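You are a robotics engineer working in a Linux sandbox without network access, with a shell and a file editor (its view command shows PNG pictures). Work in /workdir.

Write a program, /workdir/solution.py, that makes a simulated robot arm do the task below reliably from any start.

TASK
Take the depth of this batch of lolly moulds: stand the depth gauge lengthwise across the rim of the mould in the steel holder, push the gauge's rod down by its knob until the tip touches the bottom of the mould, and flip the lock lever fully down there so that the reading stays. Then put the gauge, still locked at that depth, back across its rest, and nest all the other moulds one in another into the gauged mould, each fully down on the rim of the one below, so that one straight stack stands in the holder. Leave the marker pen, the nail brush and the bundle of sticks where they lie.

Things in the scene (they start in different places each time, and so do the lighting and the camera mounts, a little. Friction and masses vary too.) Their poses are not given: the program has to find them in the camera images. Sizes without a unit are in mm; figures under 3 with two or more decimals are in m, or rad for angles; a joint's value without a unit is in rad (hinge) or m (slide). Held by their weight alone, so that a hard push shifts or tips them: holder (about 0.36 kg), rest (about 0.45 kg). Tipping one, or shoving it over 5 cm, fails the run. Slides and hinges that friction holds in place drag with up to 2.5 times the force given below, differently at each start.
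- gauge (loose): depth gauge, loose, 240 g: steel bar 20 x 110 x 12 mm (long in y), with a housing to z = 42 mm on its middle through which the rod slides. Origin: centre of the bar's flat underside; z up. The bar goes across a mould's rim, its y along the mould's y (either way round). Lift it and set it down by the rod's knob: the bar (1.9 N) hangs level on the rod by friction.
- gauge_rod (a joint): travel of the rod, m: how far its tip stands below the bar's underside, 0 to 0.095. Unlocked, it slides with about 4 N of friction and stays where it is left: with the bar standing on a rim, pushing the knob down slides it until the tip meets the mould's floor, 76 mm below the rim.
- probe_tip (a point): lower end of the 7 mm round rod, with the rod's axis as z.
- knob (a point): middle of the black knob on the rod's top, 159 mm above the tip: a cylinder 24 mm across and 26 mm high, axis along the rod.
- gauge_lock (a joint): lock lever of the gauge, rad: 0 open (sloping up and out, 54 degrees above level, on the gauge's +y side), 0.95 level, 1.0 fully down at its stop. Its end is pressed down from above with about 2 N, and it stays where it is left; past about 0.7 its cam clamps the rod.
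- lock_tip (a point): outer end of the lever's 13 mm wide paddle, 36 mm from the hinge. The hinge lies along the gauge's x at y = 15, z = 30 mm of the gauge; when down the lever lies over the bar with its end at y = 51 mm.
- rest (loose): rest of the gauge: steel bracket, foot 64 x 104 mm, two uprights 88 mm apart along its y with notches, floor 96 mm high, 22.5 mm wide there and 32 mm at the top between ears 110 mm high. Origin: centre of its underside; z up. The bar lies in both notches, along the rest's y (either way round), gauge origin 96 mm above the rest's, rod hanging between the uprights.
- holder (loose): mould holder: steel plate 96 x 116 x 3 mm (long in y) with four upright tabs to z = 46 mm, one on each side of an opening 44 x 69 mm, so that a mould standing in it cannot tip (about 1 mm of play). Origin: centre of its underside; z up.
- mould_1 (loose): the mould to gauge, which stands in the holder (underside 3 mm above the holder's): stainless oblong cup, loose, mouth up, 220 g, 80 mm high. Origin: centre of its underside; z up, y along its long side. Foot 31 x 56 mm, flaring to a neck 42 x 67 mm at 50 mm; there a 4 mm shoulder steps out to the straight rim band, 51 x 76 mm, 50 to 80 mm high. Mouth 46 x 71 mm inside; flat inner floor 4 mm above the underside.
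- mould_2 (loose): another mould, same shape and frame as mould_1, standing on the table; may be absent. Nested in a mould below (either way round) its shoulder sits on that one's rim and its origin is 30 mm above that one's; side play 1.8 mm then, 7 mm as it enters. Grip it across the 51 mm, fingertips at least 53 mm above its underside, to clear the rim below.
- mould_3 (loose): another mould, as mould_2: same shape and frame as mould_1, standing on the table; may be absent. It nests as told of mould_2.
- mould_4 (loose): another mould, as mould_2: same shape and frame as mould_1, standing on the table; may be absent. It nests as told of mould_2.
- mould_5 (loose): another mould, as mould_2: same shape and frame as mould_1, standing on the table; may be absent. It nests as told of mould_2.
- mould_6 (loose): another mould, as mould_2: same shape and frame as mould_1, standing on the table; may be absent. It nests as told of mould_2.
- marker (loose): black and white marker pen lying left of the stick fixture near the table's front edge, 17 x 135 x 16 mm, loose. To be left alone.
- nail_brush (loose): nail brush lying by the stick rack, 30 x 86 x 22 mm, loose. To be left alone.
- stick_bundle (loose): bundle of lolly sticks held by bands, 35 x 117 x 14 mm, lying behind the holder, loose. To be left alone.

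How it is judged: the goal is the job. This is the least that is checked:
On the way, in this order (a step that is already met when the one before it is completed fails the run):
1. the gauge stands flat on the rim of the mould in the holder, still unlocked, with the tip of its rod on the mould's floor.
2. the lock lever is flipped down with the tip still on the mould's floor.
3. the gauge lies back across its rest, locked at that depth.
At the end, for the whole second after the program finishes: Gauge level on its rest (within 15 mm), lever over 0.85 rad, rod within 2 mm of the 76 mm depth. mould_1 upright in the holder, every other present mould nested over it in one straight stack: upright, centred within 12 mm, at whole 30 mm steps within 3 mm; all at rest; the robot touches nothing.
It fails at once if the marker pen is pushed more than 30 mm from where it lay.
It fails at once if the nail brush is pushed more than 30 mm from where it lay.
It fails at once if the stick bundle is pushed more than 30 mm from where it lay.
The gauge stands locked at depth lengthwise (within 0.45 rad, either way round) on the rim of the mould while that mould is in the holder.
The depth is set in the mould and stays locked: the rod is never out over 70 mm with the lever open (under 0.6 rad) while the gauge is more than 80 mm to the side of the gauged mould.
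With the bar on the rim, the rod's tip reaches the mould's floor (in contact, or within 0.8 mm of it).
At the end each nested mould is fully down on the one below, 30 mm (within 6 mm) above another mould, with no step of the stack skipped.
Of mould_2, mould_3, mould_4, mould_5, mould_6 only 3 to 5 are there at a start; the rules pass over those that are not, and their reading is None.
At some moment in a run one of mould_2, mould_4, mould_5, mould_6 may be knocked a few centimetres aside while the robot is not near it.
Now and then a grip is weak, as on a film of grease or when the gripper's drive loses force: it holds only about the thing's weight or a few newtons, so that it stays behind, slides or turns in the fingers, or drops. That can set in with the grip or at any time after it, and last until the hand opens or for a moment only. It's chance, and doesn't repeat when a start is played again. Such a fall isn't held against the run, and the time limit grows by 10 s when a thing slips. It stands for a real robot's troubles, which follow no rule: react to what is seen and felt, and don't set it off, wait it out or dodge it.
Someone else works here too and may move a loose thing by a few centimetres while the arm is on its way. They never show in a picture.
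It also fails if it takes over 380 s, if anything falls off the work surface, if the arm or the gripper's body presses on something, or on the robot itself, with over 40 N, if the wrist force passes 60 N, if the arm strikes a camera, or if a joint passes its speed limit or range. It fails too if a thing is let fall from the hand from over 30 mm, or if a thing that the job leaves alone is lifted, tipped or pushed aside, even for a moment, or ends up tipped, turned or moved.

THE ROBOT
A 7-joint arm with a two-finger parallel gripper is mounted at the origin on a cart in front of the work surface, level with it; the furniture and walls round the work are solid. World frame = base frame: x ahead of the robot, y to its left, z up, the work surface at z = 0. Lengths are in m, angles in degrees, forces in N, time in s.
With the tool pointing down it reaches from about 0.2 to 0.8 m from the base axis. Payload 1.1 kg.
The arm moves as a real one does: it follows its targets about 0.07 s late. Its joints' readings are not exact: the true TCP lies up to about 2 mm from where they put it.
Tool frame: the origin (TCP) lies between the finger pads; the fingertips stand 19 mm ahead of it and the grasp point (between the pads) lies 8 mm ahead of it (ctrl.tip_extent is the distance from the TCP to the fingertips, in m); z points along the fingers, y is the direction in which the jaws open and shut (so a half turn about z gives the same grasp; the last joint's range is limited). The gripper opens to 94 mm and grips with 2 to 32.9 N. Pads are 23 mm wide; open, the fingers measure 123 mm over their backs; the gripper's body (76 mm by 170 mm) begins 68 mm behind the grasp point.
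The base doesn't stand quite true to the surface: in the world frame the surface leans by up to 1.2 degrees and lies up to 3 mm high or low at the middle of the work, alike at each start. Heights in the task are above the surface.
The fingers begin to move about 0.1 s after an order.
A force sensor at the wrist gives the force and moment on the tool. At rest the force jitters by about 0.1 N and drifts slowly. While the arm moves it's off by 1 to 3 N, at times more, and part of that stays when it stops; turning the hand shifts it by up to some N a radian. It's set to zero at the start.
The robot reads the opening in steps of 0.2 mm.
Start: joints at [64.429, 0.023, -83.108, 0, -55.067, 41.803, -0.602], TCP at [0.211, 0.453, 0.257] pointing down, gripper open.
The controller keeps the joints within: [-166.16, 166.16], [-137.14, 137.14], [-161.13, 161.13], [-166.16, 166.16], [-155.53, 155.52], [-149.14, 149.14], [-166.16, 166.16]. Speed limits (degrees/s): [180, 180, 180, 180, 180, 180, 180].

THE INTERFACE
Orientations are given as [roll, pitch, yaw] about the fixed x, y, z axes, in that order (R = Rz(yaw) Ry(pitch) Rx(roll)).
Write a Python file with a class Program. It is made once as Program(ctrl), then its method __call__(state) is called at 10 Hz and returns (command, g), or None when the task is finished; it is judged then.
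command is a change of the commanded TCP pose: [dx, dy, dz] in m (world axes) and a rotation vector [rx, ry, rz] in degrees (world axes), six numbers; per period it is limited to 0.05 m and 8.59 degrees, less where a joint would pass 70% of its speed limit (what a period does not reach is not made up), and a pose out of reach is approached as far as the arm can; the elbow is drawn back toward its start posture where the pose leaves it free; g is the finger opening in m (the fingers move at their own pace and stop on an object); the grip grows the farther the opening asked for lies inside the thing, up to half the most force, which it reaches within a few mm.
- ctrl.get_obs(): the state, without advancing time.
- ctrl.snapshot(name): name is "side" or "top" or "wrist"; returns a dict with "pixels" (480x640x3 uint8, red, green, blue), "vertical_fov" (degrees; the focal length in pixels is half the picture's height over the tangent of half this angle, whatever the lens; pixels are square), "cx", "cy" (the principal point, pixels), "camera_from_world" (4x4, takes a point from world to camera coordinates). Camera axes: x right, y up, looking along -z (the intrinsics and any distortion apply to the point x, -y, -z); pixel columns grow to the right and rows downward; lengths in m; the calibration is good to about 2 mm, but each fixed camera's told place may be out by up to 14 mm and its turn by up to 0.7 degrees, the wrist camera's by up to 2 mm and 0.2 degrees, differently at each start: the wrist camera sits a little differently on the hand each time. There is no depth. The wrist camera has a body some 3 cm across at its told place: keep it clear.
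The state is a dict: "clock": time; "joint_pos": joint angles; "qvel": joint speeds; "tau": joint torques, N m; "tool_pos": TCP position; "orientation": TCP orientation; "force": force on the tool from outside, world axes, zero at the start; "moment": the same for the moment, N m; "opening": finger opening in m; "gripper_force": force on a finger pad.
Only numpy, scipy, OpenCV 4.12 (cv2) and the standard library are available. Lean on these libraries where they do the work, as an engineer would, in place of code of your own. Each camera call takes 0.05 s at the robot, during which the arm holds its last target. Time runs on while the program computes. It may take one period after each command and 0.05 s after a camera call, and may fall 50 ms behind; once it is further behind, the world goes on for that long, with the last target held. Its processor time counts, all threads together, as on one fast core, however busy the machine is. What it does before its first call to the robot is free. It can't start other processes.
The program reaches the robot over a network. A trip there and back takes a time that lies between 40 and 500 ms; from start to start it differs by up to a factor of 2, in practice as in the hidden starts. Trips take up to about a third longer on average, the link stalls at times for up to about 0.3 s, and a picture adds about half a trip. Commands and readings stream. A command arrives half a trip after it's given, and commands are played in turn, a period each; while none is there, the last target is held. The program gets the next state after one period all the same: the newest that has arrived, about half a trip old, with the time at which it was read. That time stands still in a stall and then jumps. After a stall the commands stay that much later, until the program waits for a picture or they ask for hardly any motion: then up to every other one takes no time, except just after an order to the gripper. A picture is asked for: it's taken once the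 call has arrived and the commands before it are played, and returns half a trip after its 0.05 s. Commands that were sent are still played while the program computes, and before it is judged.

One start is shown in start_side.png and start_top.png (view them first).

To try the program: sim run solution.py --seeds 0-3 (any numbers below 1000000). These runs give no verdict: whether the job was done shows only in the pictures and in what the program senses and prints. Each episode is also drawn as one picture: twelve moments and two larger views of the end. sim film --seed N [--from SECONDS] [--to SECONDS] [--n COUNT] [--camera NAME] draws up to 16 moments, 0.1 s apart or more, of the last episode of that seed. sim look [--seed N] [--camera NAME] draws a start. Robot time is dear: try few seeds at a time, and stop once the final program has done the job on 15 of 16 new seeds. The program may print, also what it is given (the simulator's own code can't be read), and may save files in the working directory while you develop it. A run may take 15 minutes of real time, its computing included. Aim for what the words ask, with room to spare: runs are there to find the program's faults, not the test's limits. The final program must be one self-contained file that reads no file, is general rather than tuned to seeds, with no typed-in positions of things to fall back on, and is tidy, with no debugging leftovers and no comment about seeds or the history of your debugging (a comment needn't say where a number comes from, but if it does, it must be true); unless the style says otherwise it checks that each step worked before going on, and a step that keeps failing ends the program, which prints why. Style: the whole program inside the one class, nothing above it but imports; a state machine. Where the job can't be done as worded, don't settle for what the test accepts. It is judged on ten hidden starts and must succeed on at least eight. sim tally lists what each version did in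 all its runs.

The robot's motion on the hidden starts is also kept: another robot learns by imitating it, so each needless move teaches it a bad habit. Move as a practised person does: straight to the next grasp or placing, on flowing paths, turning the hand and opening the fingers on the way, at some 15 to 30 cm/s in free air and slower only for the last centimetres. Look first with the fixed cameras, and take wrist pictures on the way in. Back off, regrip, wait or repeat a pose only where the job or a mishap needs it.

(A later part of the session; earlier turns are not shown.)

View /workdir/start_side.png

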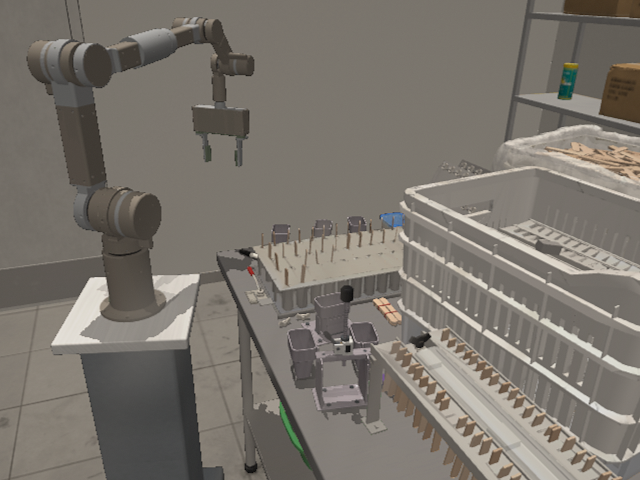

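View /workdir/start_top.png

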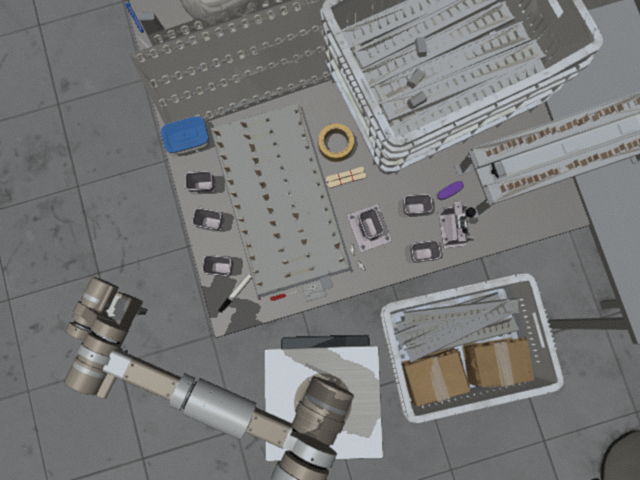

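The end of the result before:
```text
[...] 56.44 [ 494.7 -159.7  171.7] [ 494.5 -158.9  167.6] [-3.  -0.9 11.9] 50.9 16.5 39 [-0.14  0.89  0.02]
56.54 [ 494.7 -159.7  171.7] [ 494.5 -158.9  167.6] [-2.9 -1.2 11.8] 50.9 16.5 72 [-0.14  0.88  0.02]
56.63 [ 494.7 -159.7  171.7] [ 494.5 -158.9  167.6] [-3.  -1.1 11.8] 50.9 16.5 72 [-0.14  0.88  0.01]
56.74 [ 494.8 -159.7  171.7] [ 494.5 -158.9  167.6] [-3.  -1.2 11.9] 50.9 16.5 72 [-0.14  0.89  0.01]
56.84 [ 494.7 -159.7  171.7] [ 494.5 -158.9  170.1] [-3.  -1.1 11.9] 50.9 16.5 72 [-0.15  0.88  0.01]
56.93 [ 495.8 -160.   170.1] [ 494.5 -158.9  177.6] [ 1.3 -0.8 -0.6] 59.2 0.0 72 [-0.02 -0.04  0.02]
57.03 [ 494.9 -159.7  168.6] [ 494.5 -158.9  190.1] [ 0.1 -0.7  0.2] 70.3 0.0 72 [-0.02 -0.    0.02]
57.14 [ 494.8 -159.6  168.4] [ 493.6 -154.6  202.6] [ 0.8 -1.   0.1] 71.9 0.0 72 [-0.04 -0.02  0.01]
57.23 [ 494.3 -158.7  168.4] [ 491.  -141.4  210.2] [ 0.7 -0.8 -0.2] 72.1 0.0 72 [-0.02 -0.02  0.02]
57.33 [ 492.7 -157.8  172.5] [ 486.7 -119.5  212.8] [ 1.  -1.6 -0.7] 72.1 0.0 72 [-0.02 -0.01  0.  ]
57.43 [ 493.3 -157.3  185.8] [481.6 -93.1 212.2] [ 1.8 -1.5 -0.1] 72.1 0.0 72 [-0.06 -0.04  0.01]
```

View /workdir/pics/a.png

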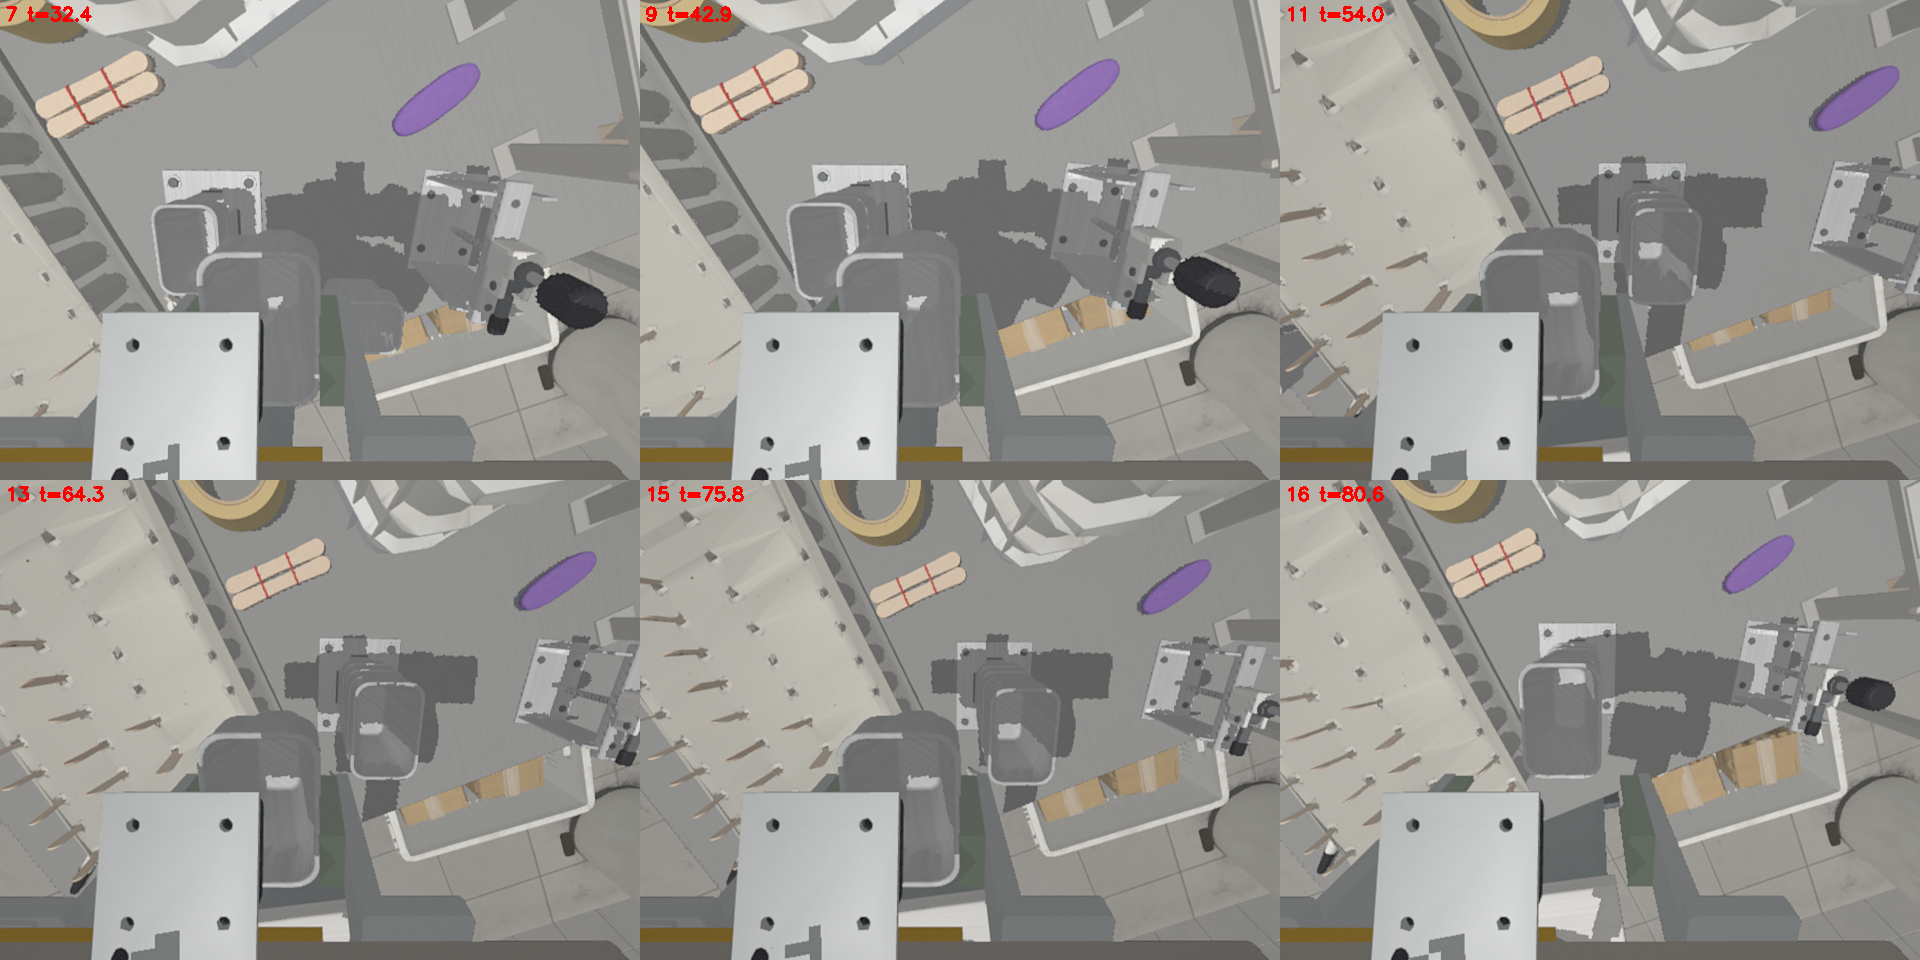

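```bash
cd /workdir; python3 - <<'E'
src=open('solution.py').read()
head=src[:src.index("    # ------------------------------------------------------------ states")]
tail=src[src.index("    # ------------------------------------------------------------ poses"):]
mid='''    # ------------------------------------------------------------ states

    def survey(self):
        self.target = self.tool.copy()
        self.attitude = Rotation.from_euler("xyz", self.state["orientation"], degrees=True)
        hand = np.eye(4)
        hand[:3, :3], hand[:3, 3] = self.attitude.as_matrix(), self.state["tool_pos"]
        start = self.state["clock"]
        self.mount = self.ctrl.snapshot("wrist")["camera_from_world"] @ hand
        view = self.picture("top")
        self.lag = float(np.clip((self.state["clock"] - start) / 2, 0.3, 0.7))
        self.stack = self.spot_holder(view)
        self.gauge = self.spot_gauge(view)
        self.rest = self.gauge * [1, 1, 0, 1]
        self.moulds = self.spot_moulds(view, 19)
        self.note(self.lag, self.stack, self.gauge, np.array(self.moulds))
        yield from ()
        return self.find_gauge

    def find_gauge(self):
        """Look at the gauge from above and go on with whatever it needs next."""
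        self.attempt("get hold of the gauge", 8)
        yaw = self.facing(self.gauge, self.gauge[3], -np.pi / 2)
        z = self.gauge[2] + self.KNOB_Z - self.travel + 0.06
        self.opening = 0.070
        yield from self.glide(self.route(self.offset([*self.gauge[:2], z, yaw], 0.010), z))
        view = self.picture("wrist")
        places = {"rest": self.raised(self.rest, self.REST_Z), "mould": self.raised(self.stack, self.MOULD_H)}
        place = min(places, key=lambda k: self.apart(places[k], self.gauge))
        pose = self.locate(view, self.bar_model, places[place], 0.06)
        if pose is None:
            self.gauge = self.spot_gauge(self.picture("top"))
            return self.find_gauge
        self.gauge, self.travel = pose, self.rod_travel(view, pose)
        if place == "rest" and self.locked:
            return self.check_gauge
        if place == "rest":
            self.rest = pose * [1, 1, 0, 1]
        if not (yield from self.grip_knob()):
            return self.find_gauge
        if self.locked:
            return self.return_gauge
        return self.stand_gauge if place == "rest" else self.push_rod

    def stand_gauge(self):
        rim = self.raised(self.stack, self.MOULD_H)
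        above = self.hand_for([*rim[:2], max(self.EARS_Z + 0.03, rim[2] + self.travel + 0.025), rim[3]], self.target[3])
        lift = np.r_[self.target[:2], above[2], self.target[3]]
        if not (yield from self.glide([(lift, 0.10), (self.offset(above, 0.05), self.FAST)], self.dropped)):
            return self.gauge_dropped
        view = self.picture("wrist")
        if not self.see_held_gauge(view):
            return self.gauge_dropped
        if not self.see_stack(view):
            self.attempt("find the mould in the holder")
            self.stack = self.spot_holder(self.picture("top"))
            return self.stand_gauge
        self.gauge = self.raised(self.stack, self.MOULD_H)
        stand = self.hand_for(self.gauge, self.target[3])
        self.lead_in = [(np.r_[stand[:2], above[2], stand[3]], self.BRISK), (self.raised(stand, 0.01), 0.12)]
        return self.push_rod

    def push_rod(self):
        bottom = self.raised(self.hand_for(self.gauge, self.target[3]), self.travel - self.DEPTH)
        lead_in, self.lead_in = self.lead_in, []
        pushed = yield from self.press(lead_in + [(self.raised(bottom, 0.005), self.SLOW)], bottom, 12.0, 0.004, self.dropped)
        axis = self.compose(self.tool, self.held)
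        yield from self.release(self.LEVER_OPENING)
        if pushed:
            view = self.picture("wrist")
            pose = self.locate(view, self.bar_model, np.r_[axis[:2], self.gauge[2:]], 0.012)
            if pose is not None and self.rod_travel(view, pose) > self.DEPTH - 0.004:
                self.gauge, self.travel = pose, self.DEPTH
                self.lever_side = self.lever(view, pose)[0]
                return self.flip_lever
        return self.find_gauge

    def flip_lever(self):
        """With the knob between the open fingers, one fingertip follows the lever's arc down."""
        self.attempt("flip the lock lever")
        yaw = self.target[3]

        def at(y, z):
            y -= self.LEVER_OPENING / 2 + self.FINGER
            return np.r_[self.compose(self.gauge, [0, self.lever_side * y, z + self.ctrl.tip_extent, 0])[:3], yaw]

        arc = [(at(0.035, 0.064), self.SLOW), (at(0.041, 0.050), 0.04), (at(0.044, 0.038), 0.03)]
        yield from self.press(arc, at(0.044, 0.031), 8.0, 0.003)
        yield from self.glide([(self.knob_grip(), 0.10)])
        view = self.picture("wrist")
        pose = self.locate(view, self.bar_model, self.gauge, 0.012)
        if pose is None:
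            return self.find_gauge
        self.gauge = pose
        self.rod_travel(view, pose)
        if self.lever(view, pose)[1] < 0.85:
            return self.flip_lever
        self.locked = True
        return self.return_gauge if (yield from self.grip_knob()) else self.find_gauge

    def return_gauge(self):
        bar_z = self.HOLDER_Z + self.MOULD_H + self.DEPTH + 0.03
        above = self.hand_for([*self.rest[:2], bar_z, self.rest[3]], self.target[3])
        lift = np.r_[self.target[:2], above[2], self.target[3]]
        if not (yield from self.glide([(lift, self.BRISK), (above, self.FAST)], self.dropped)):
            return self.gauge_dropped
        view = self.picture("wrist")
        if not self.see_held_gauge(view):
            return self.gauge_dropped
        rest = self.locate(view, self.rest_model, self.rest, 0.06)
        if rest is None:
            self.attempt("find the rest")
            self.rest = self.offset(above, 0.02) * [1, 1, 0, 0] + self.rest * [0, 0, 0, 1]
            return self.return_gauge
        self.rest, self.gauge = rest, self.raised(rest, self.REST_Z)
        lay = self.hand_for(self.gauge, self.target[3])
        path = [(self.raised(lay, 0.055), self.BRISK), (self.raised(lay, 0.022), self.BRISK), (self.raised(lay, 0.003), self.SLOW)]
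        yield from self.press(path, lay, 2.5, 0.003, self.dropped)
        yield from self.release(0.060)
        return self.check_gauge

    def check_gauge(self):
        self.attempt("lay the gauge across its rest")
        yield from self.glide([(self.raised(self.knob_grip(), 0.055), self.BRISK)])
        view = self.picture("wrist")
        pose = self.locate(view, self.bar_model, self.raised(self.rest, self.REST_Z), 0.03)
        if pose is None:
            return self.gauge_dropped
        self.gauge = pose
        self.rod_travel(view, pose), self.lever(view, pose)
        off = self.relative(self.rest, pose)
        if abs(off[0]) > 0.004 or abs(off[1]) > 0.009 or abs(np.sin(off[3])) > 0.07:
            return self.return_gauge if (yield from self.grip_knob()) else self.check_gauge
        self.see_moulds(view, (self.rest[:2] + self.stack[:2]) / 2)
        return self.take_mould

    def gauge_dropped(self):
        self.gauge = np.r_[self.compose(self.lost_at, self.held)[:2], self.gauge[2:]]
        self.opening = 0.070
        yield from ()
        return self.find_gauge

    def take_mould(self):
        if not self.moulds:
            return self.finish
        self.attempt("pick up mould %d" % (self.nested + 1), 8)
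        guess = min(self.moulds, key=lambda m: self.apart(m, self.stack))
        hover = self.offset([*guess[:2], 0.17, self.facing(guess, guess[3] + np.pi / 2, -np.pi / 2)], 0.02)
        self.opening = 0.072
        yield from self.glide(self.route(hover, self.clear_z))
        seen = self.see_moulds(self.picture("wrist"), guess, guess)
        near = [m for m in seen if self.apart(m, guess) < 0.08]
        if not near:
            return self.take_mould
        mould = min(near, key=lambda m: self.apart(m, guess))
        room, grip, self.opening = self.plan_grip(mould)
        yield from self.glide([(self.raised(grip, 0.05), self.BRISK), (self.raised(grip, 0.02), self.BRISK), (grip, 0.08)])
        self.clear_z = self.MOULD_GRIP_Z + 0.06
        if not (yield from self.close(self.MOULD_W)):
            return self.take_mould
        self.held = self.relative(self.tool, mould)
        self.moulds = [m for m in self.moulds if m is not mould]
        return self.nest_mould

    def nest_mould(self):
        top = self.raised(self.stack, self.NEST_STEP * self.nested)
        clear = self.OVER_STICKS if self.apart(self.target, top) > 0.25 else 0.11
        above = self.hand_for([*top[:2], max(top[2] + self.MOULD_H + 0.025, clear), top[3]], -np.pi)
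        hover = self.compose(above, [0, -0.075 if self.relative(above, self.target)[1] < 0 else 0.09, 0, 0])
        lift = np.r_[self.target[:2], max(clear - self.held[2], self.target[2]), self.target[3]]
        if not (yield from self.glide([(lift, 0.2), (hover, self.FAST)], self.dropped)):
            return self.mould_dropped
        view = self.picture("wrist")
        self.see_held_mould(view)
        if not self.see_stack(view):
            self.attempt("find the stack")
            self.stack = self.spot_holder(self.picture("top"))
            return self.nest_mould
        seat = self.hand_for(self.raised(self.stack, self.NEST_STEP * (self.nested + 1)), self.target[3])
        entry = self.raised(seat, self.MOULD_H - self.NEST_STEP + 0.022)
        path = [(np.r_[seat[:2], max(entry[2], self.target[2] - 0.02), seat[3]], self.BRISK),
                (self.raised(seat, 0.02), 0.09), (self.raised(seat, 0.003), self.SLOW)]
        if self.target[2] < entry[2] - 0.008:
            path.insert(0, (np.r_[self.target[:2], entry[2], self.target[3]], self.BRISK))
        seated = yield from self.press(path, seat, 2.5, 0.002, self.dropped)
        self.clear_z = seat[2] + 0.055
        if self.dropped():
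            return self.mould_dropped
        yield from self.release(0.072)
        self.nested += 1
        return self.take_mould

    def mould_dropped(self):
        self.moulds.append(self.compose(self.lost_at, self.held) * [1, 1, 0, 1])
        self.clear_z = max(self.clear_z, self.target[2])
        yield from ()
        return self.take_mould

    def finish(self):
        top = self.raised(self.stack, self.NEST_STEP * self.nested)
        hover = self.offset([*top[:2], top[2] + 0.16, self.facing(top, top[3] + np.pi / 2, self.target[3])], 0.02)
        yield from self.glide(self.route(hover, self.clear_z))
        if not self.see_stack(self.picture("wrist")):
            raise self.Failure("the stack is not as it should be")
        self.spot_moulds(self.picture("top"), 22)
        return None

    # ------------------------------------------------------------ grips

    def knob_grip(self):
        z = self.gauge[2] + self.KNOB_Z - self.travel + self.GRASP_AHEAD - 0.002
        return np.array([*self.gauge[:2], z, self.facing(self.gauge, self.gauge[3], self.target[3])])

    def grip_knob(self):
        grip = self.knob_grip()
        self.opening = self.LEVER_OPENING
        if self.target[2] > grip[2] + 0.04:
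            yield from self.glide([(self.raised(grip, 0.038), self.BRISK), (grip, 0.08)])
        elif np.abs(self.target - grip)[:3].max() > 0.002:
            yield from self.glide([(grip, self.SLOW)])
        gripped = yield from self.close(self.KNOB_W)
        self.held = self.relative(self.tool, self.gauge)
        return gripped

    def plan_grip(self, mould):
        """The most central grip and the widest opening that keep the hand off the things around."""
        things = [self.place(self.ring, m)[0] for m in self.moulds if m is not mould]
        things += [self.place(self.ring, self.raised(self.stack, self.NEST_STEP * self.nested))[0],
                   self.place(self.outline(0.06, 0.11, 0, self.EARS_Z, 1), self.rest)[0],
                   self.place(self.disc(0, 0, self.KNOB_Z - self.DEPTH + 0.013, 0.013, 1), self.gauge)[0]]
        points, plans = np.vstack(things), []
        yaw = self.facing(mould, mould[3] + np.pi / 2, self.target[3])
        for shift in (0, -0.007, 0.007, -0.014, 0.014):
            grip = self.offset([*mould[:2], self.MOULD_GRIP_Z, yaw], shift)
            local = Rotation.from_euler("z", -yaw).apply(points - grip[:3])
            for opening in (0.072, 0.065, 0.059):
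                parts = [((0, 0), (0.0115, opening / 2 + self.FINGER), -self.ctrl.tip_extent),
                         ((0, 0), (0.038, 0.085), 0.055), ((-0.082, 0.023), (0.02, 0.02), 0.11)]
                room = min((np.abs(local[local[:, 2] > low, :2] - centre) - half).max(1).min(initial=0.005)
                           for centre, half, low in parts)
                plans.append((room, grip, opening))
        best = max(plans, key=lambda p: p[0])
        self.note("plan", *best)
        return best

    def close(self, width):
        """Shut the fingers; true if they hold something of this width firmly, else they open again."""
        was, self.opening, self.gripped = self.opening, width - 0.012, width
        yield from self.wait(self.lag + 1.0, lambda: self.state["gripper_force"] > 12 or self.state["opening"] < width - 0.008)
        self.note("close", self.tool, self.target, self.state["opening"], self.state["gripper_force"])
        if abs(self.state["opening"] - width) < 0.004 and self.state["gripper_force"] > 12:
            return True
        yield from self.release(was)
        return False

    def release(self, opening):
        self.opening = opening
        for _ in range(2):
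            yield self.command(self.target)

    def dropped(self):
        self.lost_at = self.tool
        return self.state["opening"] < self.gripped - 0.006

    # ------------------------------------------------------------ motion

    def read(self, state):
        turn = self.table[:3, :3].T
        x_axis = turn @ Rotation.from_euler("xyz", state["orientation"], degrees=True).apply([1, 0, 0])
        self.tool = np.r_[turn @ (state["tool_pos"] - self.table[:3, 3]), np.arctan2(x_axis[1], x_axis[0])]
        self.state = state

    def command(self, pose):
        turn = self.table[:3, :3]
        attitude = Rotation.from_matrix(turn) * Rotation.from_euler("xyz", [np.pi, 0, pose[3]])
        step = np.r_[turn @ (pose[:3] - self.target[:3]), (attitude * self.attitude.inv()).as_rotvec(degrees=True)]
        self.target, self.attitude = np.array(pose), attitude
        return step, self.opening

    def glide(self, path, abort=None):
        """Follow (pose, speed) legs with rounded corners; brake and return False once abort() holds."""
        poses, times = [self.target], [0.0]
        for pose, speed in path:
            move = pose - poses[-1]
            times.append(times[-1] + max(np.linalg.norm(move[:3]) / speed, abs(move[3]) / self.TURN_RATE, 1e-3))
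            poses.append(pose)
        kernel = np.array([1, 2, 2, 1]) / 6
        ticks = np.arange(-2, np.ceil(times[-1] / self.PERIOD) + 4) * self.PERIOD
        track = [np.convolve(np.interp(ticks, times, axis), kernel, "valid") for axis in np.transpose(poses)]
        for pose in np.transpose(track):
            step = pose - self.target
            if abort and abort():
                for share in (0.5, 0.2):
                    yield self.command(self.target + share * step)
                return False
            yield self.command(pose)
        return True

    def route(self, goal, clear_z):
        """Legs for the empty hand: straight up to clear_z, then over to the goal."""
        up = np.r_[self.target[:2], max(clear_z, self.target[2]), self.target[3]]
        over = up + (goal - up) * min(0.08 / max(self.apart(up, goal), 1e-6), 0.7)
        over[2] = max(over[2], up[2])
        return [(up, self.BRISK), (over, self.FAST), (goal, self.FAST)]

    def wait(self, seconds, done):
        until = self.state["clock"] + seconds
        while self.state["clock"] < until and not done():
            yield self.command(self.target)

    def press(self, path, contact, force, beyond, abort=None):
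        """Come down on the expected contact, and creep on until the upward force is felt."""
        def stop():
            return self.state["force"][2] > force + 12 or bool(abort and abort())

        def felt():
            return self.state["force"][2] > force and self.tool[2] < contact[2] + 0.004 or stop()

        yield from self.glide(path + [(self.raised(contact, -beyond), 0.025)], stop)
        yield from self.wait(self.lag + 0.2, felt)
        while not felt() and self.target[2] > contact[2] - beyond - 0.007:
            yield self.command(self.raised(self.target, -self.CREEP * self.PERIOD))
        yield from self.wait(self.lag + 0.2, felt)
        self.note("press", self.tool, "tgt %.4f exp %.4f" % (self.target[2], contact[2]), self.state["force"])
        return self.state["force"][2] > force

'''
head=head.replace("0.05, 0.012","0.05, 0.006").replace("    TRIES = 4\n","    LEVER_OPENING = 0.050\n")
head=head.replace("        self.state = None\n        self.speed = 0.0\n","        self.travel = 0.0\n        self.lead_in = []\n        self.clear_z = 0.0\n")
head=head.replace("def attempt(self, what):","def attempt(self, what, most=4):").replace("self.TRIES","most")
tail=tail.replace('''    def relative(self''','''    @staticmethod
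    def apart(a, b):
        return np.hypot(a[0] - b[0], a[1] - b[1])

    def relative(self''')
tail=tail.replace('''[0, 0, 1]])
        return model''','''[0, 0, 1]])
        if len(pose) > 4:
            c, s = np.cos(pose[4]), np.sin(pose[4])
            turn = turn @ np.array([[1, 0, 0], [0, c, -s], [0, s, c]])
        return model''')
tail=tail.replace('''    @staticmethod
    def place(''','''    def in_sight(self, view, points):
        """Which points are in the wrist picture and not behind the gripper's body."""
        u, v = np.moveaxis(self.project(view, points), -1, 0)
        return (u > 3) & (u < 636) & (v > 3) & (v < np.where((u > 80) & (u < 268), 298, 410))

    @staticmethod
    def place(''')
tail=tail.replace("trust = ((where > 0)","sight = self.in_sight(view, points)\n            trust = (sight & (where > 0)")
tail=tail.replace("0.003, 0.02])[free]","0.003, 0.02, 0.05])[free]")
tail=tail.replace("float(np.mean(np.abs(fit.fun) < 0.7 * trust)), pose","np.sum(np.abs(fit.fun) < 0.7 * trust) / max(sight.sum(), len(model) / 2), pose")
a=tail.index("    def locate(");b=tail.index("    def rod_travel(")
tail=tail[:a]+'''    def locate(self, view, model, guess, reach):
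        """The model's pose at the guessed height, trying small turns first; None if it is not there."""
        for turn in (20, 90):
            score, pose = self.search(view, model, guess, reach, guess[3] + np.radians(np.arange(-turn, turn + 1, 4)), 1)[0]
            fit, pose = self.refine(view, model, pose)
            self.note("locate %.2f fit %.2f" % (score, fit), pose, "d", ((pose - guess) * 1000).round(1))
            if score + fit > 0.85:
                return pose
        return None

    def see_held(self, view, model, free):
        """Pose of the thing in the fingers, which may have slid down or turned since the grip."""
        guess = self.compose(view["hand"], self.held)
        yaws = guess[3] + np.radians(np.arange(-12, 13, 3))
        fits = []
        for slid in np.arange(0, 0.025, 0.004):
            score, pose = self.search(view, model, self.raised(guess, -slid), 0.008, yaws, 1)[0]
            fits.append((score, np.r_[pose, 0]))
        score, pose = max(fits, key=lambda f: f[0])
        fit, pose = self.refine(view, model, pose, free)
        self.note("held %.2f fit %.2f" % (score, fit), ((self.relative(view["hand"], pose[:4]) - self.held) * 1000).round(1), "tilt %.1f" % np.degrees(pose[4]))
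        return pose if score + fit > 0.7 else None

    def see_held_gauge(self, view):
        if self.dropped():
            return False
        pose = self.see_held(view, self.bar_model, (0, 1, 3))
        if pose is not None:
            self.held[3] = pose[3] - view["hand"][3]
        return True

    def see_held_mould(self, view):
        pose = self.see_held(view, self.rim_model, (0, 1, 2, 3, 4))
        if pose is not None:
            waist = self.place(np.array([[0, 0, 0.03, 0, 0]]), pose)[0][0]
            self.held = self.relative(view["hand"], np.r_[waist[:2], pose[2:4]])

    def see_stack(self, view):
        top = self.locate(view, self.rim_model, self.raised(self.stack, self.NEST_STEP * self.nested), 0.06)
        if top is not None:
            self.note("level", self.refine(view, self.rim_model, top, (0, 1, 2, 3))[1][2] - top[2])
            self.stack = np.r_[top[:2], self.HOLDER_Z, top[3]]
        return top is not None

    def see_moulds(self, view, centre, expected=None):
        """Bring the list of loose moulds up to date from a wrist picture; returns those seen."""
        seen = []
        for score, pose in self.search(view, self.rim_model, (*centre[:2], 0), 0.15, np.radians(np.arange(0, 180, 5)), 5, 0.0015, apart=0.045):
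            if score > 0.25 and self.apart(pose, self.stack) > 0.06:
                fit, pose = self.refine(view, self.rim_model, pose)
                self.note("mould %.2f fit %.2f" % (score, fit), pose)
                if score + fit > 0.95:
                    seen.append(pose)
        self.moulds = seen + [m for m in self.moulds if m is not expected and all(self.apart(m, s) > 0.06 for s in seen)]
        return seen

'''+tail[b:]
tail=tail.replace("def spot_moulds(self, view):","def spot_moulds(self, view, least):").replace("merit < 22","merit < least").replace("> 0.048 for","> 0.065 for")
tail=tail.replace("self.KNOB_Z - 0.013 - travels","self.KNOB_Z - 0.009 - travels")
tail=tail.replace("slope = 0.95 - angles","slope = 1.01 - angles")
open('solution.py','w').write(head+mid+tail)
E
sim run dev.py --seeds 1-4 > o.txt; grep -v merit o.txt | cut -c1-170 | head -150; grep -E "seed|peaks|done|stopped|data/" o.txt
```

```text
seed 1: ran (78.63 s, 4.62 s of it while the program computed)
  peaks (forces smoothed over 0.04 s; joint_speed as a share of its limit): {'wrist_N': 17.54, 'joint_speed': 0.51}; upsets: ['mould_5 knocked at 38.8 s']
  printed:
    0.0 survey
    0.6 0.32085 [ 0.482  -0.126   0.003   1.8326] [ 0.448  -0.364   0.096   1.8326] [[ 0.518  -0.25    0.      0.1309]
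     [ 0.498   0.304   0.      0.1309]
     [ 0.38    0.288   0.      0.2618]
     [ 0.614   0.356   0.      0.    ]
     [ 0.394  -0.27    0.      3.0107]]
    0.6 find_gauge
    6.7 locate 0.73 fit 0.80 [ 0.4601 -0.3882  0.096   1.791 ] d [ 12.1 -24.2   0.  -41.6]
    6.7 travel 0.024526997474166246 0.838511
    8.3 close [ 0.4604 -0.3882  0.2373 -1.3511] [ 0.4601 -0.3882  0.2365 -1.3506] 0.023364 15.42548954486847
    8.3 stand_gauge
    10.3 held 0.79 fit 0.74 [-0.3  0.4  0.  -5.2] tilt 0.0
    10.3 locate 0.34 fit 0.58 [ 0.4881 -0.1495  0.003   1.8321] d [  6.1 -23.5   0.   -0.5]
    10.3 level -0.0016273303420851109
    10.3 push_rod
    14.1 press [ 0.491  -0.15    0.1727 -1.305 ] tgt 0.1658 exp 0.1728 [-0.0381  2.197  13.3612]
    14.7 locate 0.70 fit 0.67 [ 0.4886 -0.149   0.083   1.8405] d [-2.   1.1  0.   8.4]
    14.7 travel 0.07566406702829653 0.87332207
    14.7 lever 1 0.04999999999999996 [4.1406 4.6032]
    14.7 flip_lever
    16.5 press [ 0.4842 -0.1499  0.1323 -1.3048] tgt 0.1300 exp 0.1330 [-1.2397  1.2294  8.574 ]
    17.6 locate 0.67 fit 0.62 [ 0.4916 -0.1478  0.083   1.8392] d [ 2.9  1.2  0.  -1.3]
    17.6 travel 0.07551206000729853 0.84244174
    17.6 lever 1 1.0499999999999996 [3.6196 4.6619]
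    18.5 close [ 0.4915 -0.1471  0.1741 -1.3022] [ 0.4916 -0.1478  0.172  -1.3023] 0.023364 14.694253653287888
    18.5 return_gauge
    20.9 held 0.58 fit 0.62 [ -0.1  -1.4  -0.  -11.1] tilt 0.0
    20.9 locate 0.79 fit 0.77 [ 0.459 -0.388  0.     1.797] d [-1.1  0.2  0.   6. ]
    22.7 press [ 0.4591 -0.3879  0.187  -1.3347] tgt 0.1841 exp 0.1871 [0.8556 0.7792 3.0882]
    22.9 check_gauge
    24.0 locate 0.67 fit 0.68 [ 0.4571 -0.3886  0.096   1.7909] d [-1.9 -0.5  0.  -6.1]
    24.0 travel 0.07390379120871274 0.70950705
    24.0 lever 1 0.9999999999999997 [3.9339 4.9472]
    24.0 mould 0.75 fit 0.97 [ 0.4031 -0.2932  0.      3.0461]
    24.0 mould 0.64 fit 0.97 [ 0.5282 -0.2726  0.      0.1047]
    24.0 mould 0.31 fit 0.30 [ 0.464  -0.3683  0.      1.9037]
    24.0 mould 0.31 fit 0.29 [ 0.3994 -0.3638  0.      0.3343]
    24.0 mould 0.28 fit 0.30 [ 0.3304 -0.3287  0.      1.7953]
    24.0 take_mould
    25.5 mould 0.63 fit 0.88 [ 0.4034 -0.2927  0.      3.048 ]
    25.5 mould 0.43 fit 0.85 [ 0.5289 -0.2717  0.      0.1035]
    25.5 mould 0.35 fit 0.07 [ 0.3902 -0.126   0.      2.9847]
    25.5 mould 0.28 fit 0.30 [ 0.3777 -0.3628  0.      0.1861]
    25.5 plan 0.005 [ 0.5289 -0.2717  0.074  -1.4673] 0.072
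    27.2 close [ 0.5294 -0.2715  0.0749 -1.467 ] [ 0.5289 -0.2717  0.074  -1.4673] 0.051281999999999994 16.307280957698822
    27.2 nest_mould
    29.7 held 0.56 fit 0.78 [ 1.  -1.9 -0.3 -2.8] tilt -0.7
    29.7 locate 0.54 fit 0.79 [ 0.4934 -0.1449  0.003   1.8255] d [ 5.3  4.6  0.  -6.7]
    29.7 level 0.00024120647410072514
    32.1 press [ 0.4948 -0.1467  0.1082 -2.8835] tgt 0.1062 exp 0.1082 [-1.7064  1.3765  4.4763]
    32.3 take_mould
    34.4 mould 0.46 fit 0.80 [ 0.4029 -0.2924  0.      3.0506]
    34.4 mould 0.35 fit 0.34 [ 0.3397 -0.2822  0.      0.22  ]
    34.4 mould 0.34 fit 0.31 [ 0.4068 -0.3886  0.      0.1929]
    34.4 mould 0.33 fit 0.23 [ 0.2864 -0.2809  0.      0.1879]
    34.4 mould 0.28 fit 0.39 [ 0.4162 -0.4352  0.      1.8475]
    34.4 plan 0.005 [ 0.4029 -0.2924  0.074  -1.6618] 0.072
    36.1 close [ 0.4036 -0.2921  0.0748 -1.662 ] [ 0.4029 -0.2924  0.074  -1.6618] 0.051084 16.30824387073517
    36.1 nest_mould
    38.4 held 0.53 fit 0.82 [ 0.9 -1.8 -0.5 -1.4] tilt 0.6
    38.4 locate 0.51 fit 0.80 [ 0.4942 -0.1457  0.033   1.8254] d [ 0.8 -0.8  0.  -0.1]
    38.4 level 0.00011432323157139351
    40.7 press [ 0.4959 -0.1472  0.138  -2.8855] tgt 0.1363 exp 0.1383 [-1.4795  0.7364  3.0354]
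    40.9 take_mould
    43.6 mould 0.58 fit 0.97 [0.4776 0.327  0.     0.1366]
    43.6 mould 0.44 fit 0.80 [0.3898 0.2675 0.     0.2086]
    43.6 mould 0.31 fit 0.49 [0.4031 0.2071 0.     1.7836]
    43.6 plan 0.005 [ 0.3898  0.2675  0.074  -1.3622] 0.072
    45.4 close [ 0.3905  0.268   0.075  -1.3622] [ 0.3898  0.2675  0.074  -1.3622] 0.051084 16.320916414260864
    45.4 nest_mould
    48.1 held 0.45 fit 0.72 [ 0.5 -1.6 -0.2 -1.8] tilt -0.7
    48.1 locate 0.92 fit 0.97 [ 0.495  -0.1458  0.063   1.8293] d [ 0.9 -0.1  0.   3.9]
    48.1 level 0.00023081070204443443
    50.4 press [ 0.4962 -0.1482  0.1681 -2.8832] tgt 0.1662 exp 0.1682 [-1.6941  0.5281  3.9413]
    50.6 take_mould
    53.4 mould 0.88 fit 0.97 [0.6224 0.3372 0.     0.0203]
    53.4 mould 0.38 fit 0.77 [0.4776 0.3275 0.     0.1321]
    53.4 mould 0.27 fit 0.33 [0.5733 0.3342 0.     0.0181]
    53.4 mould 0.26 fit 0.27 [0.5861 0.265  0.     1.8356]
    53.4 mould 0.25 fit 0.14 [0.4908 0.2253 0.     0.109 ]
    53.4 plan 0.005 [ 0.4776  0.3275  0.074  -1.4387] 0.072
    55.1 close [ 0.4782  0.328   0.0749 -1.4381] [ 0.4776  0.3275  0.074  -1.4387] 0.051084 16.335615813732147
    55.1 nest_mould
    58.1 held 0.45 fit 0.71 [ 1.1 -1.8 -0.8  0.7] tilt -0.9
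    58.1 locate 0.84 fit 0.97 [ 0.4957 -0.1465  0.093   1.8369] d [ 0.7 -0.7  0.   7.6]
    58.1 level 0.00043836462211736815
    60.7 press [ 0.4975 -0.149   0.1983 -2.8774] tgt 0.1967 exp 0.1987 [-2.631   0.8249  5.8498]
    60.9 take_mould
    63.8 mould 0.52 fit 0.82 [0.6224 0.3375 0.     0.0153]
    63.8 mould 0.34 fit 0.20 [0.6883 0.3328 0.     1.8325]
    63.8 mould 0.30 fit 0.20 [0.623  0.264  0.     1.8468]
    63.8 mould 0.29 fit 0.26 [0.7349 0.261  0.     1.9172]
    63.8 mould 0.28 fit 0.30 [0.7303 0.3905 0.     0.2314]
    63.8 plan 0.005 [ 0.6224  0.3375  0.074  -1.5554] 0.072
    65.6 close [ 0.6229  0.3381  0.075  -1.5552] [ 0.6224  0.3375  0.074  -1.5554] 0.051084 16.336607336997986
    65.6 nest_mould
    66.5 mould_dropped
    66.5 take_mould
    67.4 mould 0.49 fit 0.84 [0.6166 0.3366 0.     0.0154]
    67.4 mould 0.33 fit 0.32 [0.6234 0.2685 0.     1.8232]
    67.4 mould 0.30 fit 0.29 [0.7393 0.2635 0.     1.8344]
    67.4 mould 0.29 fit 0.22 [0.6818 0.3317 0.     1.8401]
    67.4 mould 0.28 fit 0.32 [0.7611 0.3507 0.     1.8114]
    67.4 plan 0.005 [ 0.6166  0.3366  0.074  -1.5554] 0.072
    69.1 close [ 0.6172  0.337   0.0749 -1.5555] [ 0.6166  0.3366  0.074  -1.5554] 0.051084 16.347079575061798
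    69.1 nest_mould
    72.2 held 0.45 fit 0.73 [ 0.6 -1.8 -1.1  0.3] tilt -0.5
    72.2 locate 0.85 fit 0.99 [ 0.4966 -0.1473  0.123   1.8409] d [ 0.9 -0.8  0.   4. ]
    72.2 level 0.0003276590156904152
    74.8 press [ 0.4982 -0.1496  0.2286 -2.8735] tgt 0.2270 exp 0.2290 [-2.1522  1.0738  5.7997]
    75.0 take_mould
    75.0 finish
    76.3 locate 0.61 fit 0.83 [ 0.4971 -0.1481  0.153   1.843 ] d [ 0.6 -0.8  0.   2.1]
    76.3 level -0.0002997147022234803
    done: gauge locked on its rest, 5 moulds nested
    /workdir/data/r_1809.pk
seed 2: ran (70.25 s, 4.03 s of it while the program computed)
  peaks (forces smoothed over 0.04 s; joint_speed as a share of its limit): {'wrist_N': 17.46, 'joint_speed': 0.44}; upsets: ['mould_2 was moved 19 mm at 15.2 s', 'mould_
  printed:
    0.0 survey
    0.7 0.35415 [ 0.494  -0.152   0.003   1.7017] [ 0.458 -0.392  0.096  1.309] [[ 0.518   0.324   0.      0.1309]
     [ 0.64    0.328   0.      0.1309]
     [ 0.404   0.288   0.      2.8798]
     [ 0.42   -0.288   0.      0.    ]]
    0.7 find_gauge
    6.8 locate 0.68 fit 0.66 [ 0.4465 -0.3958  0.096   1.3356] d [-11.5  -3.8   0.   26.6]
    6.8 travel 0.01474957689366409 0.87476873
    8.5 close [ 0.4467 -0.3958  0.2469 -1.8065] [ 0.4465 -0.3958  0.2463 -1.806 ] 0.023166 16.44600123167038
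    8.5 stand_gauge
    10.4 held 0.84 fit 0.61 [-0.2  1.3  0.   5.5] tilt 0.0
    10.4 locate 0.59 fit 0.80 [ 0.4825 -0.1578  0.003   1.7699] d [-11.5  -5.8   0.   68.2]
    10.4 level -0.0027998878586913667
    10.4 push_rod
    13.5 press [ 0.4845 -0.1581  0.1743 -1.3781] tgt 0.1687 exp 0.1727 [-1.6873  1.2621 12.0218]
    14.2 locate 0.83 fit 0.60 [ 0.4838 -0.1566  0.083   1.7728] d [-0.5  1.6  0.   2.9]
    14.2 travel 0.0753845975564419 0.93803036
    14.2 lever 1 -0.07500000000000001 [4.1158 4.7971]
    14.2 flip_lever
    16.0 press [ 0.4791 -0.1573  0.1328 -1.3778] tgt 0.1300 exp 0.1330 [-3.2765  0.7683  9.9186]
    17.2 locate 0.70 fit 0.60 [ 0.4838 -0.157   0.083   1.7781] d [ 0.  -0.4  0.   5.4]
    17.2 travel 0.07477886035943444 0.92948705
    17.2 lever 1 1.0249999999999997 [3.7122 4.6742]
    17.8 close [ 0.4839 -0.1564  0.1727 -1.3687] [ 0.4838 -0.1566  0.172  -1.3688] 0.023166 16.44876927137375
    17.8 return_gauge
    20.3 held 0.76 fit 0.65 [ 0.  -0.3  0.  -3.6] tilt 0.0
    20.3 locate 0.78 fit 0.78 [ 0.4482 -0.3973  0.      1.3647] d [ 1.7 -1.5  0.  29.2]
    22.2 press [ 0.4487 -0.3971  0.1854 -1.7798] tgt 0.1827 exp 0.1857 [-0.7272  0.7427  4.4887]
seed 1: ran (78.63 s, 4.62 s of it while the program computed)
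  peaks (forces smoothed over 0.04 s; joint_speed as a share of its limit): {'wrist_N': 17.54, 'joint_speed': 0.51}; upsets: ['mould_5 knocked at 38.8 s']
    done: gauge locked on its rest, 5 moulds nested
    /workdir/data/r_1809.pk
seed 2: ran (70.25 s, 4.03 s of it while the program computed)
  peaks (forces smoothed over 0.04 s; joint_speed as a share of its limit): {'wrist_N': 17.46, 'joint_speed': 0.44}; upsets: ['mould_2 was moved 19 mm at 15.2 s', 'mould_6 knocked at 51.6 s']
    done: gauge locked on its rest, 4 moulds nested
    /workdir/data/r_1806.pk
seed 3: ran (38.82 s, 8.02 s of it while the program computed)
  peaks (forces smoothed over 0.04 s; joint_speed as a share of its limit): {'wrist_N': 10.48, 'joint_speed': 0.44}; upsets: ['mould_3 was moved 25 mm at 7.9 s', 'mould_6 knocked at 32.3 s']
    stopped: could not get hold of the gauge
    /workdir/data/r_1805.pk
seed 4: ran (81.39 s, 4.47 s of it while the program computed)
  peaks (forces smoothed over 0.04 s; joint_speed as a share of its limit): {'wrist_N': 18.46, 'joint_speed': 0.49}
    done: gauge locked on its rest, 5 moulds nested
    /workdir/data/r_1807.pk
seed 1 drawn, picture: /workdir/pics/film_33_1.png
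seed 2 drawn, picture: /workdir/pics/film_33_2.png
seed 3 drawn, picture: /workdir/pics/film_33_3.png
seed 4 drawn, picture: /workdir/pics/film_33_4.png
```

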